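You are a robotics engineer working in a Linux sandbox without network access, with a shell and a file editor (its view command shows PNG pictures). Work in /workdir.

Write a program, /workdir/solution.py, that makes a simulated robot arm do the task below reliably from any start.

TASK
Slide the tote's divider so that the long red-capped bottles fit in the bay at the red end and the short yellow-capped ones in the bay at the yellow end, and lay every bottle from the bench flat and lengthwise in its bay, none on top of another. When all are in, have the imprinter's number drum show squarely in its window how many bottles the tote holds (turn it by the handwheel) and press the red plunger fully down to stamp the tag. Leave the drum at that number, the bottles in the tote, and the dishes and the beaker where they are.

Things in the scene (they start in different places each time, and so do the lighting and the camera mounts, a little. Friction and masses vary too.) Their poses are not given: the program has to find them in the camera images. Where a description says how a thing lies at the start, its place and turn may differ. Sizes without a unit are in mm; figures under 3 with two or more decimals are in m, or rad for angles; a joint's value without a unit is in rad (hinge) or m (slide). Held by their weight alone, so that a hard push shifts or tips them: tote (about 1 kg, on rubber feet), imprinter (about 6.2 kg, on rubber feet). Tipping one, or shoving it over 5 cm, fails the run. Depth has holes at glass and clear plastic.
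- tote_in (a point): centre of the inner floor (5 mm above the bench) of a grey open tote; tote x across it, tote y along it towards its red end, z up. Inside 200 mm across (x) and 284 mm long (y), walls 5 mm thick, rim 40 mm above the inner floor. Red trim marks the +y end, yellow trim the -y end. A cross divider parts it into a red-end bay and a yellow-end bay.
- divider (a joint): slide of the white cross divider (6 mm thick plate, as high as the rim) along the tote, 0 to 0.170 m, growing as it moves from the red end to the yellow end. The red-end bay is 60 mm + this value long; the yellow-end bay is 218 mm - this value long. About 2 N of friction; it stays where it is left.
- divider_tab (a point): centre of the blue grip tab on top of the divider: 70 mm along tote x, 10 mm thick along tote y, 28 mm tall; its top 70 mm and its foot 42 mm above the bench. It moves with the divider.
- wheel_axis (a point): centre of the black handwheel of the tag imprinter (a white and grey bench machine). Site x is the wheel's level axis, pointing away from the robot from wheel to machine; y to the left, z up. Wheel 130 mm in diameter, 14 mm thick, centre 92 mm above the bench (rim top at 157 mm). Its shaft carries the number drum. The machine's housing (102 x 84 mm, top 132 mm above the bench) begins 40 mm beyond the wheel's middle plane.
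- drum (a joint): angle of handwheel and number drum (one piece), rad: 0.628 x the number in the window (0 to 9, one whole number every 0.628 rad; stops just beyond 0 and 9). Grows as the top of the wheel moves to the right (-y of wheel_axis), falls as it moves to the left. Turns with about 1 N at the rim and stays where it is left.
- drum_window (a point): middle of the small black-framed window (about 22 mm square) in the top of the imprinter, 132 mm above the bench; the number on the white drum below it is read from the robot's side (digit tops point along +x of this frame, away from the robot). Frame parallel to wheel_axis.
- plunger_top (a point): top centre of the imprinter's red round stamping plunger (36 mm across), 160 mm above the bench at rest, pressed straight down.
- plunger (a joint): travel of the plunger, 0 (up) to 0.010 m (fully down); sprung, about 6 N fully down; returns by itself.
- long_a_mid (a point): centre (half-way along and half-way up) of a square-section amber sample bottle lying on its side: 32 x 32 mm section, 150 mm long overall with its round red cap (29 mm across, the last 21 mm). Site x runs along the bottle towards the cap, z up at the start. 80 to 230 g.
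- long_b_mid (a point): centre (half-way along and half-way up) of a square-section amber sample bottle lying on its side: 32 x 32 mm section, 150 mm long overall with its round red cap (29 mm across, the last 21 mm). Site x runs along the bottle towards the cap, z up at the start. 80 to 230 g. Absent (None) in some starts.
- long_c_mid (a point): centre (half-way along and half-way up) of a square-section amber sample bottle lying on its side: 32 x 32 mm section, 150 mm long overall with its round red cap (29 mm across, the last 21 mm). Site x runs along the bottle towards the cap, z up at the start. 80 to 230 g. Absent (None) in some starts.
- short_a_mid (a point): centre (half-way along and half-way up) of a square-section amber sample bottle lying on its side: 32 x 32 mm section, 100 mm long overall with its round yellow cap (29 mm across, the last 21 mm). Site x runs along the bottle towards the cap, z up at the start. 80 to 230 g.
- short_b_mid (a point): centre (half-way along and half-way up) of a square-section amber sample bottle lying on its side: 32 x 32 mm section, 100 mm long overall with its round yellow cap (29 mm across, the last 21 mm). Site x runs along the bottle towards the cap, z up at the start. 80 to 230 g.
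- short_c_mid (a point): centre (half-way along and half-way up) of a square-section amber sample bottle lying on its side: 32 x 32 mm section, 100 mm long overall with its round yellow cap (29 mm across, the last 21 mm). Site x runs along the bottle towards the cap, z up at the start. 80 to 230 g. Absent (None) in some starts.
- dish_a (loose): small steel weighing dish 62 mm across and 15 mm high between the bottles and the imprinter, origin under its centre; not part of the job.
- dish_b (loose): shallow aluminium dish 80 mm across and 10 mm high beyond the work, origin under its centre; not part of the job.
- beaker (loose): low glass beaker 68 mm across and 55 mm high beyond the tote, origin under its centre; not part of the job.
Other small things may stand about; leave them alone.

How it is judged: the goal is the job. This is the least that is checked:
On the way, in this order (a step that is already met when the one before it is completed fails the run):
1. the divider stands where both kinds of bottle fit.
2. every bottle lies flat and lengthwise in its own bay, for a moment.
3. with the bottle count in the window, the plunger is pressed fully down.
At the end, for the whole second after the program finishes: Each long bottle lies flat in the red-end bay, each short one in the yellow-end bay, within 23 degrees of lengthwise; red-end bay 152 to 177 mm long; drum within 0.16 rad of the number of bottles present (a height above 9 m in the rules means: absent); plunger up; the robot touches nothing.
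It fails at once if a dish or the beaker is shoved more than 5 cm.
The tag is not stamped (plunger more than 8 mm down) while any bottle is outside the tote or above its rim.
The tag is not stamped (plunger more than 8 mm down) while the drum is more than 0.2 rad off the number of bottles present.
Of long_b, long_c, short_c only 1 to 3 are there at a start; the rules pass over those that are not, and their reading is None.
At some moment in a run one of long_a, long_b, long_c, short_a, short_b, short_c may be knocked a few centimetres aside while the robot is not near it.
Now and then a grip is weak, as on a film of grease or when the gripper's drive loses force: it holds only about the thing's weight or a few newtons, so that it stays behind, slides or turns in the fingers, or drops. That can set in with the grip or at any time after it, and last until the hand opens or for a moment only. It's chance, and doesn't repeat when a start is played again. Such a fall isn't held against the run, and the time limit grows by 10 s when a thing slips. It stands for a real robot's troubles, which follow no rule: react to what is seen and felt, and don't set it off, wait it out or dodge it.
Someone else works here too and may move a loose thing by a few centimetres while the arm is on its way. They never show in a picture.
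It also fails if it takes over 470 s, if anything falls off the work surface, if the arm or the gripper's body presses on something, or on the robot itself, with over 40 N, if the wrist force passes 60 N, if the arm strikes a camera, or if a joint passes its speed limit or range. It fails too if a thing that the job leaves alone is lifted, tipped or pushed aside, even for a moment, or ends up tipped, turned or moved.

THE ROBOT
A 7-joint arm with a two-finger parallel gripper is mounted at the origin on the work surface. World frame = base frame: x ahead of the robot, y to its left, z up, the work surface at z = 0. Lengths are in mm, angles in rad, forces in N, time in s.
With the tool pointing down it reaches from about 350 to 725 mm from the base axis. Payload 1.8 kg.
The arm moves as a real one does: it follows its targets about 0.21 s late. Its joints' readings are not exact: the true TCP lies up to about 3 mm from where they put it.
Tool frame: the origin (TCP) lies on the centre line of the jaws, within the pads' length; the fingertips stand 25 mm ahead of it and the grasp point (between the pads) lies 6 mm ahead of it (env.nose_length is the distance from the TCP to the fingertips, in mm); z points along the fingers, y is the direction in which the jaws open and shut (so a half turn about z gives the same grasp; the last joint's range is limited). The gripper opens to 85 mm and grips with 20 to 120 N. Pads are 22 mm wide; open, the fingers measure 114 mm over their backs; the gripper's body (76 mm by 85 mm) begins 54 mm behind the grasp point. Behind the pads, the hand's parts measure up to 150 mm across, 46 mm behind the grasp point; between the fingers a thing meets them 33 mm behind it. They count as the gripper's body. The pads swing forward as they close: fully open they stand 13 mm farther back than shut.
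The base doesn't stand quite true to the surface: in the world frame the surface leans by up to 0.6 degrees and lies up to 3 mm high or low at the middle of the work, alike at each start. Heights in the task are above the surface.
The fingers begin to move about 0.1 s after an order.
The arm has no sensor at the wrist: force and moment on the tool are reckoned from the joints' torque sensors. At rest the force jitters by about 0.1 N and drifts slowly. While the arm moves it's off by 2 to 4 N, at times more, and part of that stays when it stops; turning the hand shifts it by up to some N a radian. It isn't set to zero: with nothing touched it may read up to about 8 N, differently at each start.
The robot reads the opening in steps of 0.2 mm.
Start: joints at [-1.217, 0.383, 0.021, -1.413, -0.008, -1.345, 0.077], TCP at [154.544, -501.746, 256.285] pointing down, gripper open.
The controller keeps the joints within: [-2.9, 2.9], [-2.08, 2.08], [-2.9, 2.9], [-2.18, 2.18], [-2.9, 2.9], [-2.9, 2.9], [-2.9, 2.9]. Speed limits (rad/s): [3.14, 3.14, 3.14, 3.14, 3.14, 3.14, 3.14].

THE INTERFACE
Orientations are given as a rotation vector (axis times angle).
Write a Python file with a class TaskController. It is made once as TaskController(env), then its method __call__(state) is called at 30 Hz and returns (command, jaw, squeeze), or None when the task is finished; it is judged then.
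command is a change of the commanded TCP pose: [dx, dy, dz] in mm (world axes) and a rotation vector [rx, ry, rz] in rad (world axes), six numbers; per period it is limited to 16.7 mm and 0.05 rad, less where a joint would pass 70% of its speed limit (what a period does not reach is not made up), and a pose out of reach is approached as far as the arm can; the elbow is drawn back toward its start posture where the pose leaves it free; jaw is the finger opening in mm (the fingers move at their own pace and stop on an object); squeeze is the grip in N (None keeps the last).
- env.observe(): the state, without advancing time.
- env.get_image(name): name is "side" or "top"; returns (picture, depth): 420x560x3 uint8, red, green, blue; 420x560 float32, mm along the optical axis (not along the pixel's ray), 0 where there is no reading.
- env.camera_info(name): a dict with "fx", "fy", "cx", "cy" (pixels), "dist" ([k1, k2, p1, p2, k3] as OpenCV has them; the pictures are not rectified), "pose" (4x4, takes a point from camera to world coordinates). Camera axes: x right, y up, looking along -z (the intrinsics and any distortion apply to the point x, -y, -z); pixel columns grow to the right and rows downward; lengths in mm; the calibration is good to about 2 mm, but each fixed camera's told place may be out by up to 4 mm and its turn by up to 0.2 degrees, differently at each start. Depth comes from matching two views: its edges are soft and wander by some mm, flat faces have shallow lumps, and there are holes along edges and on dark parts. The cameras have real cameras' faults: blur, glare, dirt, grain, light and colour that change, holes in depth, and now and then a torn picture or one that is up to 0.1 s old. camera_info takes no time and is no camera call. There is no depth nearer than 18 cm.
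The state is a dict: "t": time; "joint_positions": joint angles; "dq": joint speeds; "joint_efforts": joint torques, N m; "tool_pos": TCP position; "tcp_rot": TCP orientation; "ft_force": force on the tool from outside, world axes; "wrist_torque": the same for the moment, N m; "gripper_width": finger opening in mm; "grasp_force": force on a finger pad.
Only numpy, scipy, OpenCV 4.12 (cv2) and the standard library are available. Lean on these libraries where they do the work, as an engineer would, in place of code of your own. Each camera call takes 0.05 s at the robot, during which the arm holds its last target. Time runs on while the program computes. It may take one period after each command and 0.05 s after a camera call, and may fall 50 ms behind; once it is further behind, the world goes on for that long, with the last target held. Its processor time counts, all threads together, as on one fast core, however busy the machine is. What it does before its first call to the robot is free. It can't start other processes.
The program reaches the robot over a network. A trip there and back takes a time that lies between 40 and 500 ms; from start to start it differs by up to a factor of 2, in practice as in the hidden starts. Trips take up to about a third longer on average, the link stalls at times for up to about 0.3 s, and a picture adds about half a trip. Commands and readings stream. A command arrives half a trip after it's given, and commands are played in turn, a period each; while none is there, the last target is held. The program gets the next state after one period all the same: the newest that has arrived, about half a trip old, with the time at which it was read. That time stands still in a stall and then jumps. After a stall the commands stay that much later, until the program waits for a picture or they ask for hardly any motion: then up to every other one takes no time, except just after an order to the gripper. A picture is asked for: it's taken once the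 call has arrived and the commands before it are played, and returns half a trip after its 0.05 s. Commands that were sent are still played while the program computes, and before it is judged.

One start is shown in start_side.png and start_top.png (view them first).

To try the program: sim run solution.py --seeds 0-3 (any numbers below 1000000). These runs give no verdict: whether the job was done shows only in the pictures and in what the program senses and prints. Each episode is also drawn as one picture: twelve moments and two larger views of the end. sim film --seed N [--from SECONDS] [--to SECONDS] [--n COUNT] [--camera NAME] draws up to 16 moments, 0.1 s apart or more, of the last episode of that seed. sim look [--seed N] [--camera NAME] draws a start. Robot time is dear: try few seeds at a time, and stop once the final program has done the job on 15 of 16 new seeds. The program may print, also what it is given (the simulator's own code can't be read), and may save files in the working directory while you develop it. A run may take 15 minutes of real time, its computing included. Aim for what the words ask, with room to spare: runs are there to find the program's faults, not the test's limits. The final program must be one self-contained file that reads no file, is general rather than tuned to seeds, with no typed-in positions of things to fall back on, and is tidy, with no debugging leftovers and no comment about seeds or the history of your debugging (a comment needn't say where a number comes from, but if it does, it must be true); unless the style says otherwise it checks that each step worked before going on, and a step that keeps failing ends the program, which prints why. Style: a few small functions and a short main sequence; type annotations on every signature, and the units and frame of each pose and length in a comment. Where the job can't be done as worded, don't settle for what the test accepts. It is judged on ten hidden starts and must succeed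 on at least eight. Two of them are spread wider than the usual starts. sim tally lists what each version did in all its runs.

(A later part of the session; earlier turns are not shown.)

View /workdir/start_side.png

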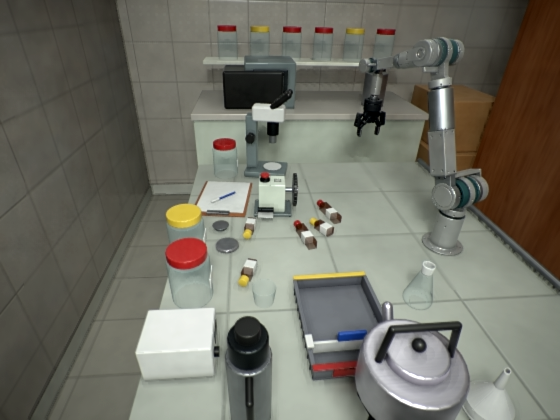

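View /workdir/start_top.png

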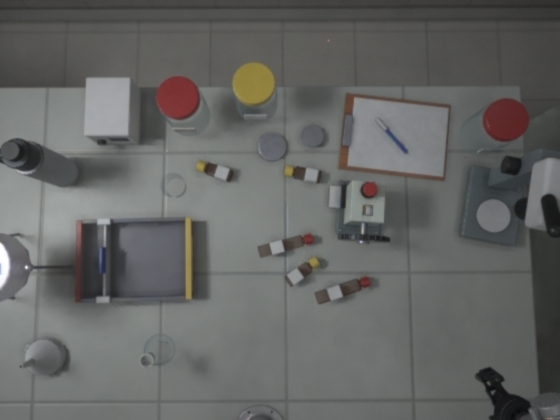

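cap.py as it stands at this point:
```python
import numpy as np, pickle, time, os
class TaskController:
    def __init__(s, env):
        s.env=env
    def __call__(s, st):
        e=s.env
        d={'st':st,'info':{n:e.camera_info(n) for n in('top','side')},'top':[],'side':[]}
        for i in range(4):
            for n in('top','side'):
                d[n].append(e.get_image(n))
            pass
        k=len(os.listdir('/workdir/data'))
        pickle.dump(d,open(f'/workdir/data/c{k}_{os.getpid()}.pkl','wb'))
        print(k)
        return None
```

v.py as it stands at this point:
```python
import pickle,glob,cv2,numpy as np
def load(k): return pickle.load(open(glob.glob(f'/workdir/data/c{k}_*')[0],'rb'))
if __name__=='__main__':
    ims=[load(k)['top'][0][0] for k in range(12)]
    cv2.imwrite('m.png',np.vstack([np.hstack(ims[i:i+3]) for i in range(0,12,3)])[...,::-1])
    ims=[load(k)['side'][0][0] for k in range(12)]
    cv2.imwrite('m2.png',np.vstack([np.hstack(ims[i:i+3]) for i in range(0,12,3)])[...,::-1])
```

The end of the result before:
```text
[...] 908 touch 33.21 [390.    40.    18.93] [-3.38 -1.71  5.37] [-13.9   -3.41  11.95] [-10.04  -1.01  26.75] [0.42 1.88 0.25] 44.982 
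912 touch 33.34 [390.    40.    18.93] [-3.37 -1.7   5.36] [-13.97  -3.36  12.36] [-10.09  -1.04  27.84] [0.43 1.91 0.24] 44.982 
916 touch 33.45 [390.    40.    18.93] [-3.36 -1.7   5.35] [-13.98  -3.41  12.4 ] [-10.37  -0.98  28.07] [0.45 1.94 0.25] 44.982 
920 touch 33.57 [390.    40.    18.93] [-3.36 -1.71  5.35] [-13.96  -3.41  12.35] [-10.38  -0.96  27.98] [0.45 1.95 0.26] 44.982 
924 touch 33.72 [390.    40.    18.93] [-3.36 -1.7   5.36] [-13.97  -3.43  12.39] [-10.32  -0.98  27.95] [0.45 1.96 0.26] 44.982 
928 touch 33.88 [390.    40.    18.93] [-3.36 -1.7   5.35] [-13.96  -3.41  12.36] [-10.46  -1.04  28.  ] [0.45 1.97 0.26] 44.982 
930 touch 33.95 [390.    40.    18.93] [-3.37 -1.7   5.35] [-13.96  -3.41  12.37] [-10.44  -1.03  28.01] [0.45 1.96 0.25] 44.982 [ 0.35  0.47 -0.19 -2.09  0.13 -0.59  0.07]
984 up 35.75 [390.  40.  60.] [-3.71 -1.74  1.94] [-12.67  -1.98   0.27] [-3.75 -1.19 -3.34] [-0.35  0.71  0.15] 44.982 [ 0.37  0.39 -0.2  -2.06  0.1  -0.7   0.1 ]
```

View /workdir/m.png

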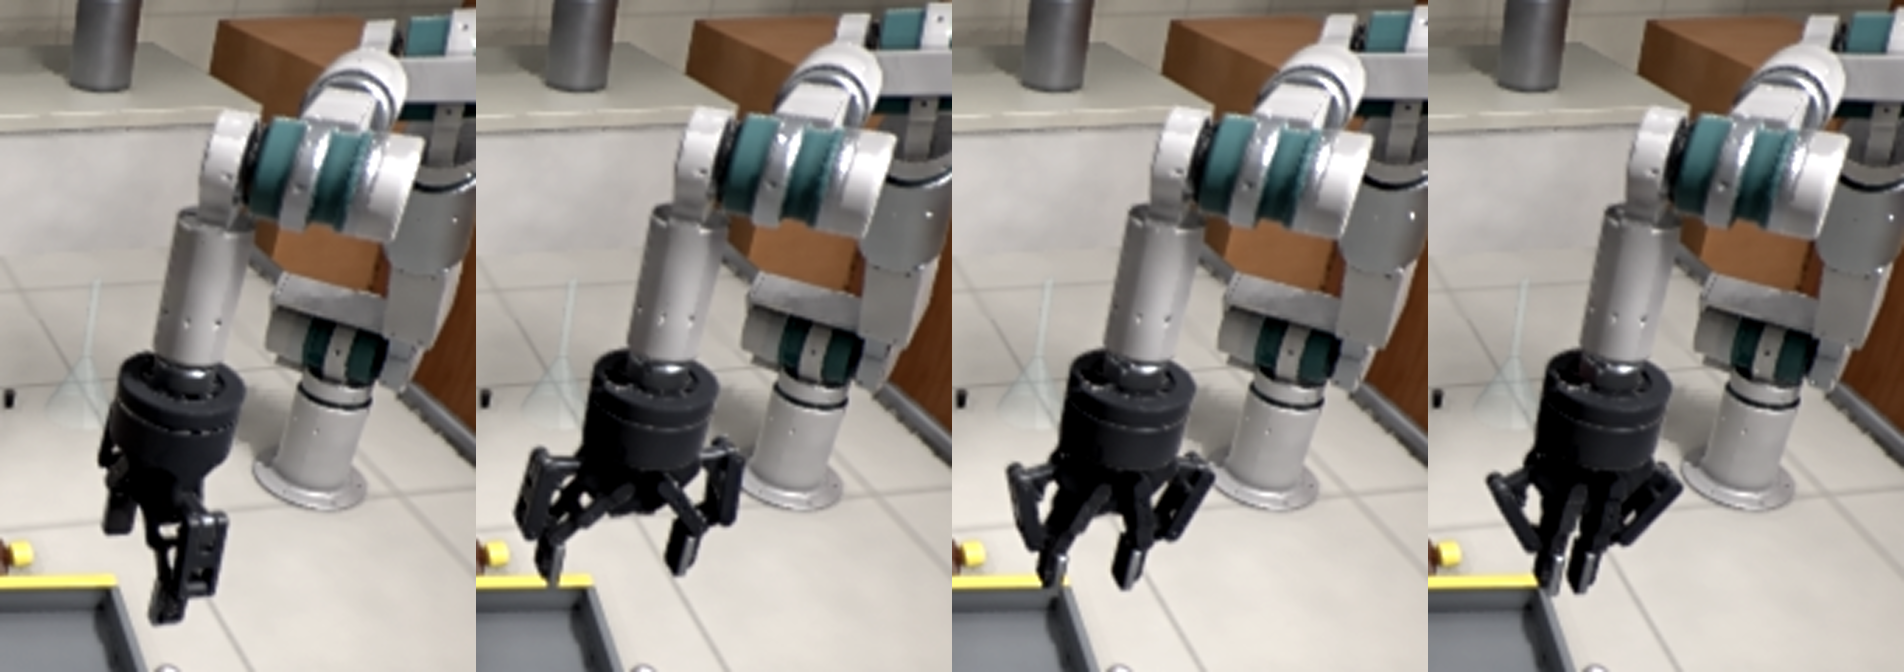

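```bash
cd /workdir; cat > cap.py <<'E'
import numpy as np, pickle, os, time
class TaskController:
    def __init__(s, env): s.env=env
    def __call__(s, st):
        e=s.env
        d={'st':st,'info':{n:e.camera_info(n) for n in('top','side')},'top':[e.get_image('top') for i in range(5)],'side':[]}
        pickle.dump(d,open(f'/workdir/data/n{os.getpid()}.pkl','wb'))
E
sim run cap.py --seeds 12-31 | grep -v peaks | tr '\n' ' '; k=12; for f in data/n*; do mv $f data/c${k}_x.pkl; k=$((k+1)); done
python3 -c "
from v import *
ims=[load(k)['top'][0][0][70:380] for k in range(12,32)]
cv2.imwrite('m.png',np.vstack([np.hstack(ims[i:i+4]) for i in range(0,20,4)])[...,::-1])"
```

View /workdir/m.png

```text
seed 12: ran (5.63 s) seed 13: ran (3.96 s) seed 14: ran (5.62 s) seed 15: ran (4.93 s) seed 16: ran (3.98 s) seed 17: ran (5.27 s) seed 18: ran (4.97 s) seed 19: ran (4.6 s) seed 20: ran (5.05 s) seed 21: ran (4.35 s) seed 22: ran (4.26 s) seed 23: ran (3.97 s) seed 24: ran (4.27 s) seed 25: ran (4.85 s) seed 26: ran (4.84 s) seed 27: ran (4.54 s) seed 28: ran (4.97 s) seed 29: ran (3.97 s) seed 30: ran (4.01 s) seed 31: ran (4.63 s) 20 run
```

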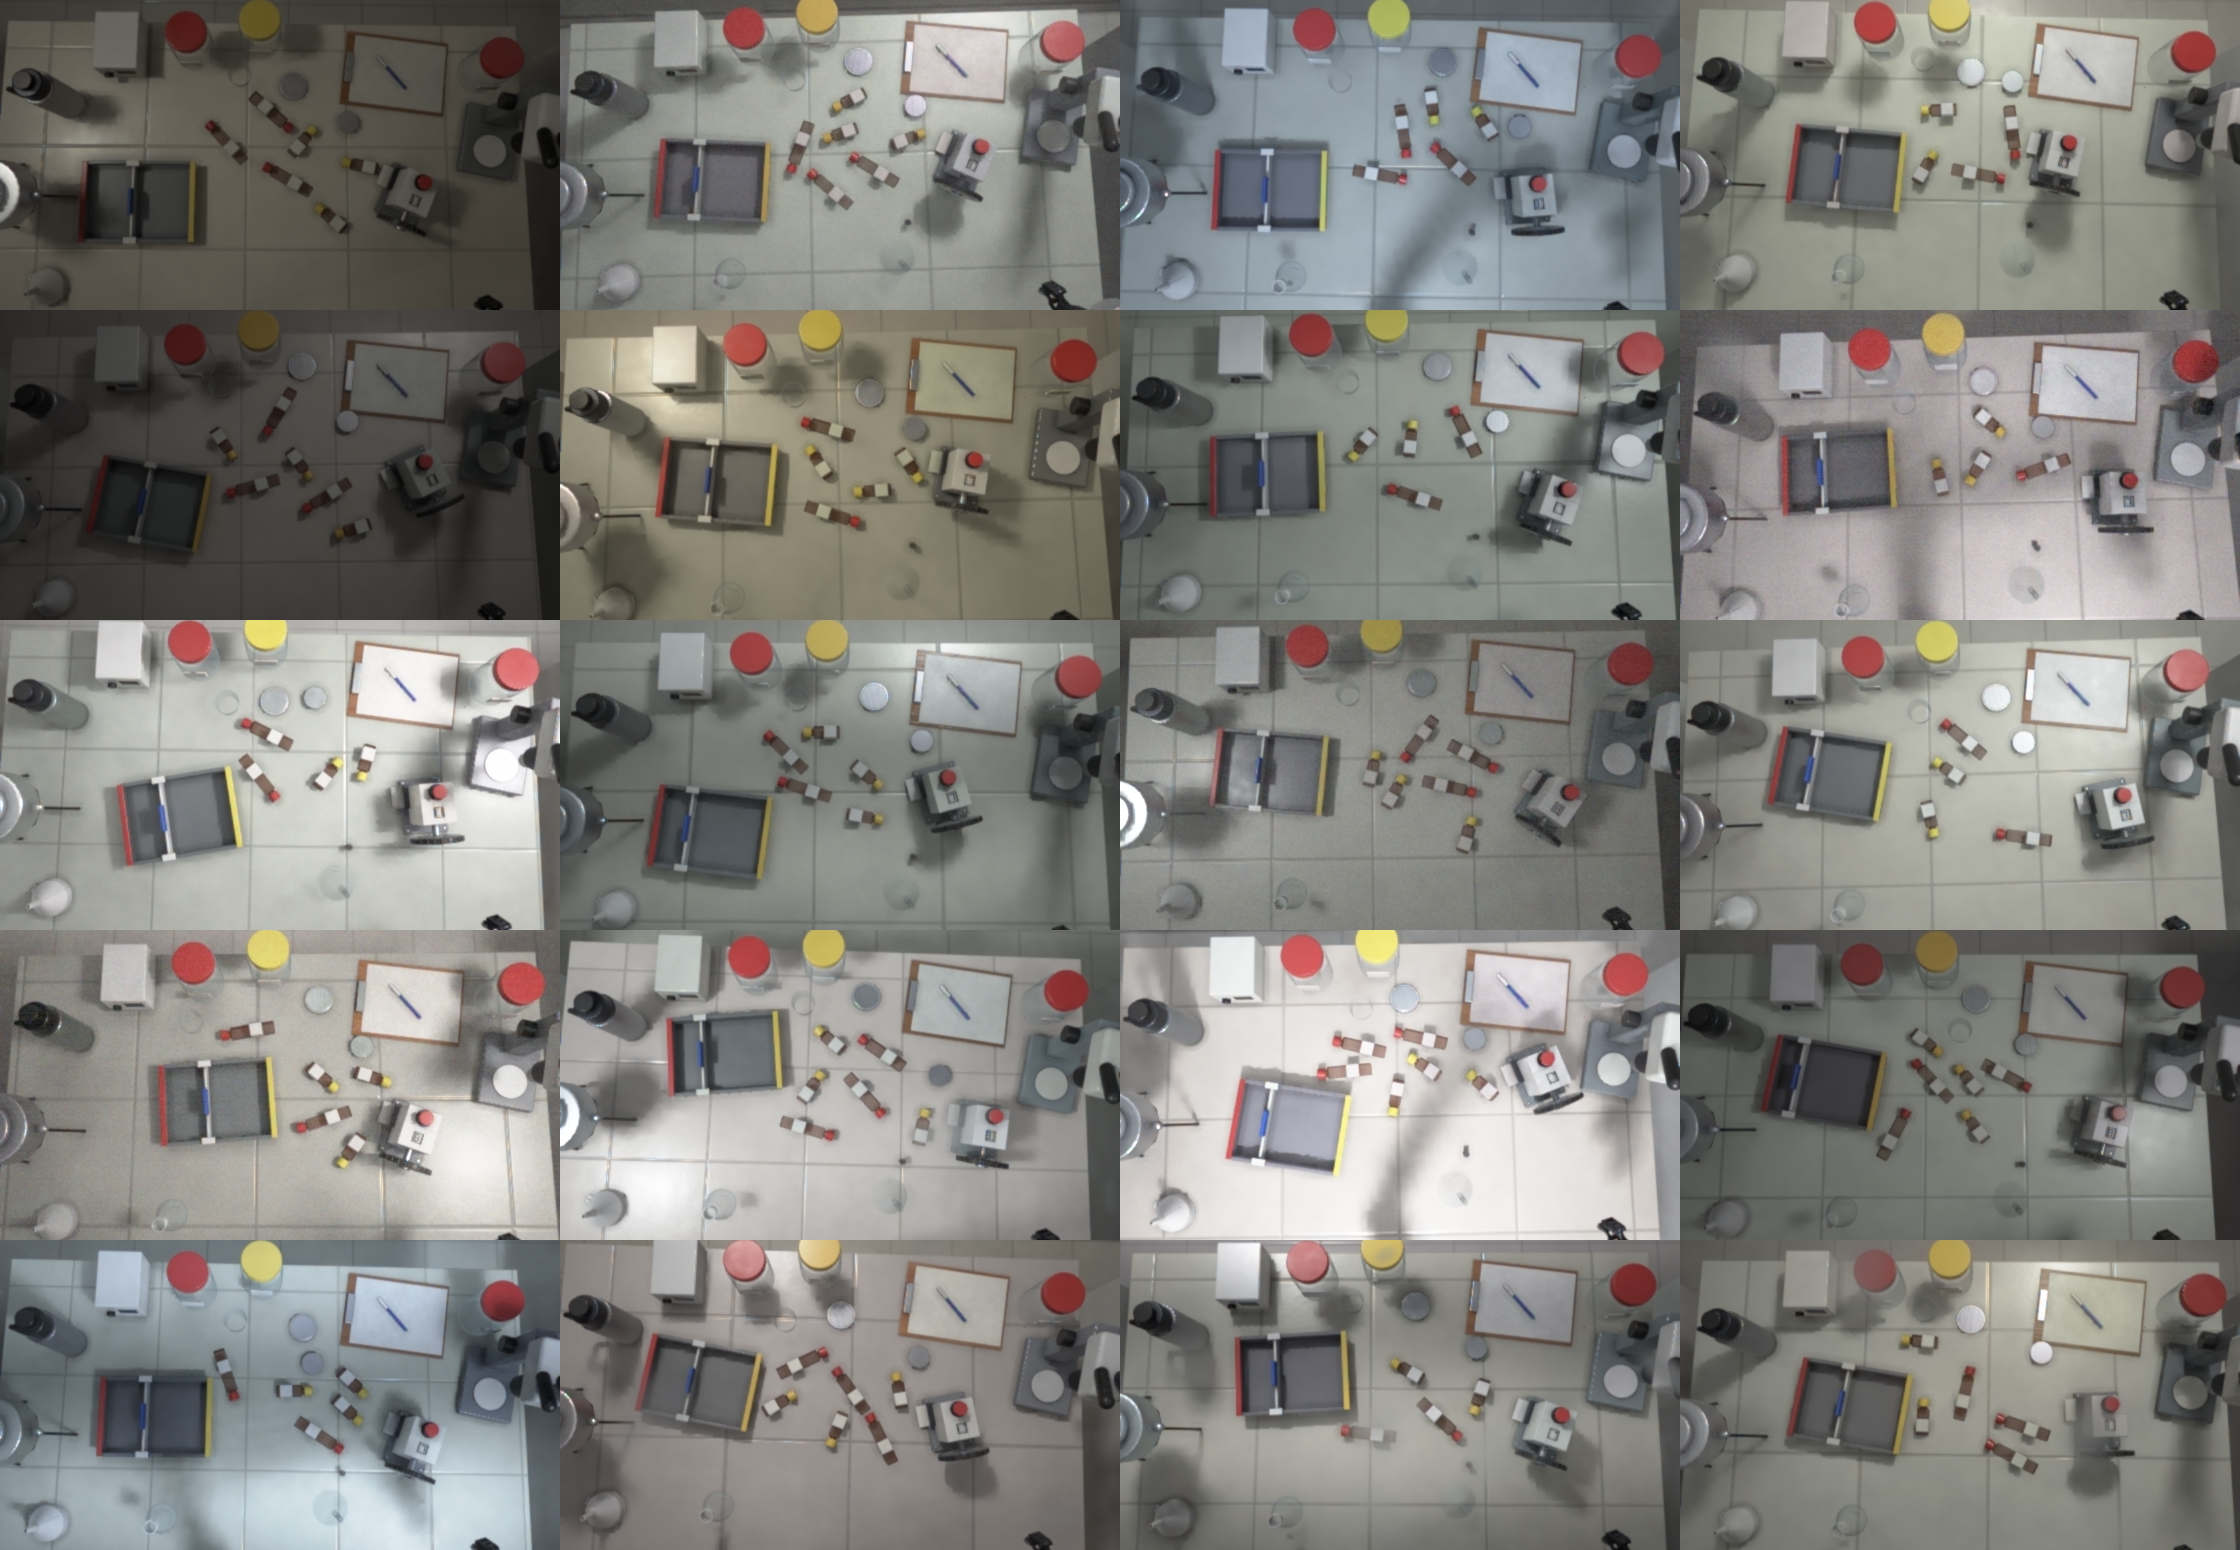

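```bash
cd /workdir; cat > p1.py <<'E'
"""Sort the bottles into the tote, set the imprinter's drum to their number and stamp the tag.

Lengths are in mm, angles in rad, forces in N and times in s. A "pose" is (x, y, yaw) in the world
frame as the top camera sees it; a "height" is measured from the bench.
"""
from __future__ import annotations

from dataclasses import dataclass
from typing import Any, Callable, Generator

import cv2
import numpy as np
from scipy import ndimage, optimize, spatial
from scipy.spatial.transform import Rotation

Array = np.ndarray
Steps = Generator[Array, None, Any]  # yields one TCP command (mm and rad, world axes) per period

# Tote frame (x across, y towards the red end), mm.
TOTE_HALF = np.array([100.0, 142.0])
FLOOR_HEIGHT, TAB_HEIGHT = 5.0, 70.0
DIVIDER_Y = -25.0  # middle of the divider with bays of 164 and 114
LANES = (-58.0, 58.0, 0.0)  # x of the bottles in a bay

# Imprinter frame (origin under the wheel's centre, x along its axis), mm.
AXIS_HEIGHT, HOUSING_HEIGHT, PLUNGER_HEIGHT = 92.0, 132.0, 160.0
WINDOW_X, PLUNGER_X = 70.0, 119.0
DIGIT = np.pi / 5  # rad of drum per number

LENGTH = {"red": 150.0, "yellow": 100.0}  # mm, by cap colour
BOTTLE_WIDTH = 32.0  # mm


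class Failure(Exception):
    """A step that cannot be made to work."""


def wrap(angle: Any, period: float = 2 * np.pi) -> Any:
    """The equivalent angle nearest to zero, rad."""
    return (angle + period / 2) % period - period / 2


def to_world(pose: Array, local: Any) -> Array:
    """World xy (mm) of points given in the frame of a pose."""
    x, y = np.moveaxis(np.asarray(local, float)[..., :2], -1, 0)
    c, s = np.cos(pose[..., 2]), np.sin(pose[..., 2])
    return np.stack([pose[..., 0] + c * x - s * y, pose[..., 1] + s * x + c * y], -1)


def to_local(pose: Array, world: Array) -> Array:
    """World points as xy (mm) in the frame of a pose."""
    return to_world(np.array([0, 0, -pose[2]]), world[..., :2] - pose[:2])


# ---------------------------------------------------------------- seeing


class View:
    """Several frames of the top camera merged into colour and height maps, one value per pixel."""

    def __init__(self, info: dict, frames: list, bench: Array | None = None) -> None:
        self.info = info
        rgb = np.median([picture for picture, _ in frames], 0).astype(np.float32)
        depths = np.array([depth for _, depth in frames])
        readings = (depths > 0).sum(0)
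        depth = depths.sum(0) / np.maximum(readings, 1)
        seen = readings > 0
        row, col = np.indices(depth.shape)
        rays = np.dstack([(col - info["cx"]) / info["fx"], (info["cy"] - row) / info["fy"], -np.ones(row.shape)])
        self.rays = rays @ info["pose"][:3, :3].T  # world axes
        cloud = info["pose"][:3, 3] + self.rays * np.where(seen, depth, info["pose"][2, 3])[..., None]
        self.xy = cloud[..., :2]  # world, mm
        self.in_reach = (self.xy[..., 0] > 150) & (np.linalg.norm(self.xy, axis=2) < 850)
        flat = seen & self.in_reach & (abs(cloud[..., 2]) < 20)
        self.bench = fit_plane(cloud[flat][::7]) if bench is None else bench
        height = np.where(seen, cloud[..., 2] - self.bench_z(self.xy), 0)
        self.grey = rgb @ np.array([0.3, 0.59, 0.11])
        rgb /= np.median(rgb[flat], 0)
        rgb /= cv2.GaussianBlur(rgb.mean(2), (0, 0), 30)[..., None] + 0.02
        r, g, b = np.moveaxis(rgb, 2, 0)
        glass = 1.0 - seen
        self.maps = {
            "red": np.minimum(r - 2 * g + b, r - b).clip(0),
            "yellow": (g - b - abs(r - g) / 2).clip(0),
            "blue": (b - np.maximum(r, g)).clip(0),
            "height": height,
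            "glass": glass,
            "raised": np.clip((height - 12) / 12, 0, 1),
            "solid": np.clip((height - 12) / 12 + 2 * glass, 0, 1).clip(glass),
            "tall": np.clip((height - 50) / 60, 0, 1),
        }

    def bench_z(self, xy: Array) -> Array:
        """World z (mm) of the bench under world xy."""
        return xy @ self.bench[:2] + self.bench[2]

    def pixels(self, xy: Array, height: Any) -> Array:
        """(row, column) of points at world xy and a height."""
        point = np.concatenate([xy, (self.bench_z(xy) + height)[..., None]], -1)
        x, y, z = np.moveaxis((point - self.info["pose"][:3, 3]) @ self.info["pose"][:3, :3], -1, 0)
        return np.array([self.info["cy"] + self.info["fy"] * y / z, self.info["cx"] - self.info["fx"] * x / z])

    def sample(self, name: str, poses: Array, points: Array) -> Array:
        """A map's values at points (x, y, height) in the frame of each pose."""
        pixels = self.pixels(to_world(poses[..., None, :], points), points[:, 2])
        return ndimage.map_coordinates(self.maps[name], pixels, order=1)

    def spots(self, colour: str, size: float, low: float, high: float) -> Array:
        """World xy (mm) of the peaks of a colour, smoothed over size pixels, between two heights."""
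        height = self.maps["height"]
        smooth = cv2.GaussianBlur(self.maps[colour] * ((height > low) & (height < high)), (0, 0), size)
        peaks = (smooth == ndimage.maximum_filter(smooth, 9)) & (smooth > 0.1 / size) & self.in_reach
        return np.array([self.xy[r, c] for r, c in np.argwhere(peaks)]).reshape(-1, 2)


def fit_plane(points: Array) -> Array:
    """(a, b, c) of the plane z = ax + by + c through most of the world points, mm."""
    terms = np.c_[points[:, :2], np.ones(len(points))]
    return optimize.least_squares(lambda c: terms @ c - points[:, 2], np.zeros(3), loss="cauchy", f_scale=3).x


def patch(x0: float, x1: float, y0: float, y1: float, height: float) -> Array:
    """Points (x, y, height) that cover a level rectangle in a thing's own frame, mm."""
    xs, ys = (np.linspace(a, b, 2 * int(np.ceil((b - a) / 3)) + 1)[1::2] for a, b in ((x0, x1), (y0, y1)))
    return np.array([(x, y, height) for x in xs for y in ys])


Shape = list[tuple[str, float, Array]]  # parts of a thing: map it shows in, weight, points


def score(view: View, shape: Shape, poses: Array) -> Array:
    """How well a shape fits the view at each pose."""
    return sum(weight * view.sample(name, poses, points).mean(-1) for name, weight, points in shape)


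def refine(view: View, shape: Shape, pose: Array) -> Array:
    """The best-fitting pose near the given one."""
    steps = np.array([4, 4, 0.05])
    options = {"initial_simplex": np.vstack([np.zeros(3), np.eye(3)]), "xatol": 0.03, "fatol": 1e-3}
    best = optimize.minimize(lambda d: -score(view, shape, pose + d * steps), np.zeros(3),
                             method="Nelder-Mead", options=options)
    return pose + best.x * steps


def swing(view: View, shape: Shape, spot: Array, anchor: tuple[float, float]) -> Array:
    """The best pose among those that put the shape's anchor (own frame, mm) on a spot (world xy)."""
    poses = np.c_[np.zeros((60, 2)), np.linspace(-np.pi, np.pi, 60, endpoint=False)]
    poses[:, :2] = spot - to_world(poses, anchor)
    return poses[np.argmax(score(view, shape, poses))]


def locate(view: View, shape: Shape, spots: Array, anchor: tuple[float, float], name: str) -> Array:
    """The pose of the one thing with this shape whose anchor lies near one of the spots."""
    poses = np.array([swing(view, shape, spot, anchor) for spot in spots])
    if not len(poses):
        raise Failure(f"the {name} is not in sight")
    return refine(view, shape, poses[np.argmax(score(view, shape, poses))])


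TOTE: Shape = [
    ("red", 1, patch(-107, 107, 139, 153, 41)),
    ("yellow", 1, patch(-107, 107, -153, -139, 41)),
    ("raised", 0.3, np.vstack([patch(-107, -99, -140, 140, 43), patch(99, 107, -140, 140, 43)])),
]
TAB: Shape = [("blue", 1, patch(-35, 35, -7, 7, 58))]
IMPRINTER: Shape = [
    ("red", 0.3, patch(PLUNGER_X - 16, PLUNGER_X + 16, -16, 16, 155)),
    ("tall", 2, patch(40, 142, -42, 42, HOUSING_HEIGHT)),
    ("tall", 0.5, np.vstack([patch(-9, 9, y - 2, y + 2, AXIS_HEIGHT + np.sqrt(65**2 - y * y) / 2)
                             for y in range(-62, 63, 4)])),
]


def bottle_shape(colour: str, base: float) -> Shape:
    """Cap, glass, label, outline and surroundings of a bottle whose underside is at the height base."""
    end, mid = LENGTH[colour] / 2, base + BOTTLE_WIDTH / 2
    return [
        (colour, 0.7, patch(end - 22, end + 1, -14, 14, mid)),
        ("glass", 1, np.vstack([patch(-6, end - 25, -17, 17, mid + 8), patch(-end, -41, -17, 17, mid + 8)])),
        ("raised", 0.6, patch(-41, -6, -15, 15, base + BOTTLE_WIDTH)),
        ("solid", 1, patch(-end - 1, end - 25, -18, 18, mid)),
        ("solid", -0.5, np.vstack([patch(-end, end, -26, -20, mid), patch(-end, end, 20, 26, mid)])),
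    ]


@dataclass
class Bottle:
    colour: str
    pose: Array  # of its middle, x towards the cap
    top: float  # height of its upper face at the label, mm
    pitch: float  # rad, positive with the cap end up
    quality: float

    def outline(self) -> Array:
        """World xy (mm) of points along its axis."""
        return to_world(self.pose, np.outer(np.linspace(-0.5, 0.5, 25), [LENGTH[self.colour], 0]))


def fit_bottle(view: View, colour: str, spot: Array) -> Bottle | None:
    """The bottle whose cap is at the spot (world xy), if there is one."""
    cap_x = LENGTH[colour] / 2 - 10.5
    row, col = np.unravel_index(np.argmin(np.abs(view.xy - spot).sum(2)), view.grey.shape)
    base = max(view.maps["height"][row, col] - 30, 0)
    shape = bottle_shape(colour, base)
    pose = swing(view, shape, spot, (cap_x, 0))
    if view.sample("glass", pose, shape[1][2]).mean() < 0.4:
        return None
    pose = refine(view, shape, pose)
    top = float(np.median(view.sample("height", pose, patch(-33, -14, -8, 8, base + 32))))
    cap_top = float(np.median(view.sample("height", pose, patch(cap_x - 5, cap_x + 5, -5, 5, base + 29))))
    shape = bottle_shape(colour, max(top - BOTTLE_WIDTH, 0))
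    pose = refine(view, shape, pose)
    cap, glass, label = (view.sample(name, pose, points).mean() for name, _, points in shape[:3])
    if cap < 0.05 or glass < 0.6 or label < 0.4:
        return None
    return Bottle(colour, pose, top, float(np.arctan2(cap_top + 4 - top, cap_x + 23.5)), glass + label + min(cap, 0.2))


def find_bottles(view: View) -> list[Bottle]:
    """All lying bottles in sight."""
    fits = [fit_bottle(view, colour, spot) for colour in LENGTH for spot in view.spots(colour, 2.5, 12, 115)]
    bottles: list[Bottle] = []
    for fit in sorted(filter(None, fits), key=lambda b: -b.quality):
        if all(np.median(spatial.distance.cdist(fit.outline(), b.outline()).min(1)) > 12 for b in bottles):
            bottles.append(fit)
    return bottles


def find_tab(view: View, tote: Array) -> float:
    """y (mm, tote frame) of the divider's tab."""
    ys = np.arange(-100, 90, 0.25)
    poses = np.c_[to_world(tote, np.outer(ys, [0, 1])), np.full(len(ys), tote[2])]
    return float(ys[np.argmax(score(view, TAB, poses))])
E
cat > t1.py <<'E'
from v import *; from p1 import *; import time
np.set_printoptions(precision=2,suppress=True,linewidth=200)
res={};ims=[];st=[]
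for k in range(32):
    D=load(k); t=time.process_time(); V=View(D['info']['top'],D['top']); t1=time.process_time()
    T=locate(V,TOTE,V.spots('yellow',12,20,70),(0,-146),'tote'); I=locate(V,IMPRINTER,V.spots('red',3,135,180),(PLUNGER_X,0),'i'); t2=time.process_time()
    B=find_bottles(V); t3=time.process_time()
    print(k,T,find_tab(V,T),I,''.join(sorted(b.colour[0] for b in B)),np.array([b.quality for b in B]),np.array([t1-t,t2-t1,t3-t2]))
    res[k]=(T,I); st+=[(b.top,b.pitch,np.hypot(*b.pose[:2])) for b in B]
    im=cv2.resize(np.clip(V.grey*180/np.median(V.grey[130:340]),0,255).astype(np.uint8),None,fx=2,fy=2,interpolation=cv2.INTER_CUBIC); im=cv2.cvtColor(im,cv2.COLOR_GRAY2BGR)
    def box(p,x0,x1,y0,y1,h,c):
        px=V.pixels(to_world(p,[(x0,y0),(x1,y0),(x1,y1),(x0,y1)]),h)[::-1].T*2+.5
        cv2.polylines(im,[np.int32(px*16)],True,c,1,cv2.LINE_AA,4)
    box(T,-100,100,-142,142,45,(0,255,0)); box(I,40,142,-42,42,132,(0,255,0)); box(I,-7,7,-65,65,92,(0,255,0))
    for b in B: L=LENGTH[b.colour]/2; box(b.pose,-L,L,-16,16,16,(0,0,255) if L>60 else (0,255,255))
    ims.append(im[250:680,130:990])
pickle.dump(res,open('res.pkl','wb')); print(np.mean(st,0),np.std(st,0),np.min(st,0),np.max(st,0))
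cv2.imwrite('m.png',np.vstack([np.hstack([ims[a],ims[b]]) for a,b in((0,5),(11,12),(29,31))]))
E
OMP_NUM_THREADS=1 python3 t1.py
```

View /workdir/m.png

```text
0 [463.15 335.49  -0.11] 63.75 [ 434.5  -441.39    0.23] rrryyy [2.12 2.12 2.12 2.08 2.05 2.02] [0.09 0.05 0.27]
1 [393.88 232.4    0.15] 34.0 [ 394.99 -458.78    0.27] rrryyy [2.13 2.09 2.09 2.09 2.08 2.05] [0.09 0.06 0.29]
2 [514.27 341.36   0.19] 72.5 [ 425.45 -362.52    0.19] ryyy [2.12 2.1  2.08 2.07] [0.07 0.05 0.19]
3 [416.14 269.96   0.04] 45.75 [ 340.06 -410.13    0.32] rryy [2.12 2.11 2.09 2.06] [0.07 0.04 0.22]
4 [624.73 176.05  -0.09] 44.75 [ 398.78 -336.14   -0.01] rryy [2.1  2.1  2.1  2.07] [0.07 0.04 0.23]
5 [634.16 136.14  -0.17] 56.5 [ 351.54 -372.35   -0.69] rryyy [2.11 2.1  2.1  2.09 2.  ] [0.08 0.05 0.27]
6 [477.86 332.24  -0.05] 74.75 [ 413.25 -335.56   -0.43] rrryyy [2.13 2.12 2.12 2.08 2.07 2.04] [0.07 0.04 0.3 ]
7 [563.07 340.1   -0.02] 20.25 [ 471.51 -424.92    0.29] rrryyy [2.14 2.13 2.09 2.08 2.08 2.06] [0.07 0.05 0.29]
8 [496.75 321.69  -0.11] 27.75 [ 426.76 -409.21   -0.35] rryy [2.11 2.11 2.1  2.  ] [0.07 0.05 0.21]
9 [492.95 271.73  -0.2 ] 26.25 [ 396.76 -402.47    0.12] rrryyy [2.1  2.09 2.08 2.07 2.07 2.03] [0.08 0.04 0.27]
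10 [540.3  328.55  -0.14] 39.75 [ 395.41 -419.38    0.18] rryyy [2.14 2.13 2.11 2.1  2.05] [0.08 0.05 0.24]
11 [524.77 291.29  -0.19] 54.75 [ 386.1  -436.38    0.15] rrryyy [2.13 2.11 2.11 2.09 2.06 1.98] [0.06 0.05 0.26]
12 [424.11 344.68   0.  ] 17.5 [ 364.67 -356.58   -0.39] rrryyy [2.14 2.12 2.11 2.11 2.08 2.01] [0.07 0.05 0.27]
13 [471.06 312.36  -0.07] 42.75 [ 427.26 -343.46   -0.44] rrryyy [2.12 2.12 2.1  2.08 2.04 2.02] [0.08 0.05 0.29]
14 [447.92 330.78   0.01] 9.25 [ 354.66 -371.72    0.09] rrryy [2.13 2.12 2.09 2.06 2.04] [0.08 0.05 0.23]
15 [492.56 279.42  -0.07] 23.75 [ 448.46 -274.37   -0.21] rryy [2.11 2.11 2.07 2.07] [0.07 0.04 0.23]
16 [452.43 318.92  -0.18] 18.0 [ 437.45 -452.4     0.43] rrryyy [2.12 2.11 2.1  2.09 2.07 2.04] [0.07 0.05 0.27]
17 [526.88 297.86  -0.09] 22.0 [ 443.99 -337.75   -0.19] rryyy [2.11 2.09 2.07 2.06 2.05] [0.08 0.05 0.25]
18 [515.18 336.81   0.03] 10.5 [ 354.68 -383.3    -0.37] rryy [2.13 2.12 2.06 2.05] [0.07 0.05 0.2 ]
19 [564.9  310.71   0.05] 45.5 [ 393.46 -428.22   -0.01] ryyy [2.12 2.09 2.05 2.03] [0.09 0.05 0.21]
20 [422.52 240.08   0.18] 40.5 [ 372.35 -426.72    0.1 ] rryy [2.14 2.12 2.1  2.05] [0.08 0.05 0.22]
21 [411.95 324.76  -0.11] 61.5 [ 433.83 -314.1     0.25] rryyy [2.11 2.11 2.1  2.03 2.  ] [0.06 0.05 0.25]
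22 [554.16 330.49  -0.1 ] 27.5 [ 386.37 -376.88   -0.65] rrryyy [2.12 2.12 2.11 2.1  2.04 1.99] [0.08 0.05 0.3 ]
23 [574.52 316.89  -0.18] 53.75 [ 373.7  -461.73    0.17] rryy [2.12 2.09 2.08 2.03] [0.08 0.04 0.2 ]
24 [512.77 147.65   0.08] 27.75 [ 352.64 -329.56   -0.34] rryyy [2.13 2.1  2.09 2.08 2.06] [0.09 0.05 0.24]
25 [620.74 280.43   0.1 ] 61.5 [ 349.22 -410.57   -0.14] rrryyy [2.12 2.1  2.09 2.08 2.07 2.04] [0.07 0.05 0.27]
26 [429.24 259.96  -0.17] 64.0 [ 478.89 -450.32    0.36] rrryyy [2.13 2.12 2.12 2.1  2.08 1.98] [0.08 0.05 0.29]
27 [569.97 325.64  -0.17] 75.25 [ 368.94 -405.65   -0.27] rrryyy [2.15 2.1  2.09 2.08 2.05 2.05] [0.06 0.05 0.28]
28 [489.31 292.48   0.01] 29.75 [ 352.52 -385.79   -0.33] rryyy [2.13 2.11 2.1  2.08 2.07] [0.06 0.05 0.24]
29 [559.33 336.81  -0.17] 22.25 [ 385.32 -373.24    0.2 ] rrryyy [2.11 2.09 2.08 2.07 2.06 2.  ] [0.07 0.05 0.27]
30 [587.32 261.25   0.06] 45.5 [ 359.36 -388.27   -0.33] rryy [2.13 2.1  2.09 2.05] [0.07 0.05 0.21]
31 [527.75 281.07  -0.16] 24.0 [ 409.76 -394.38    0.05] rrryy [2.12 2.12 2.11 2.1  2.07] [0.07 0.05 0.23]
[ 31.69   0.01 566.7 ] [ 1.24  0.03 82.61] [ 28.    -0.06 423.86] [ 35.56   0.07 718.75]
```

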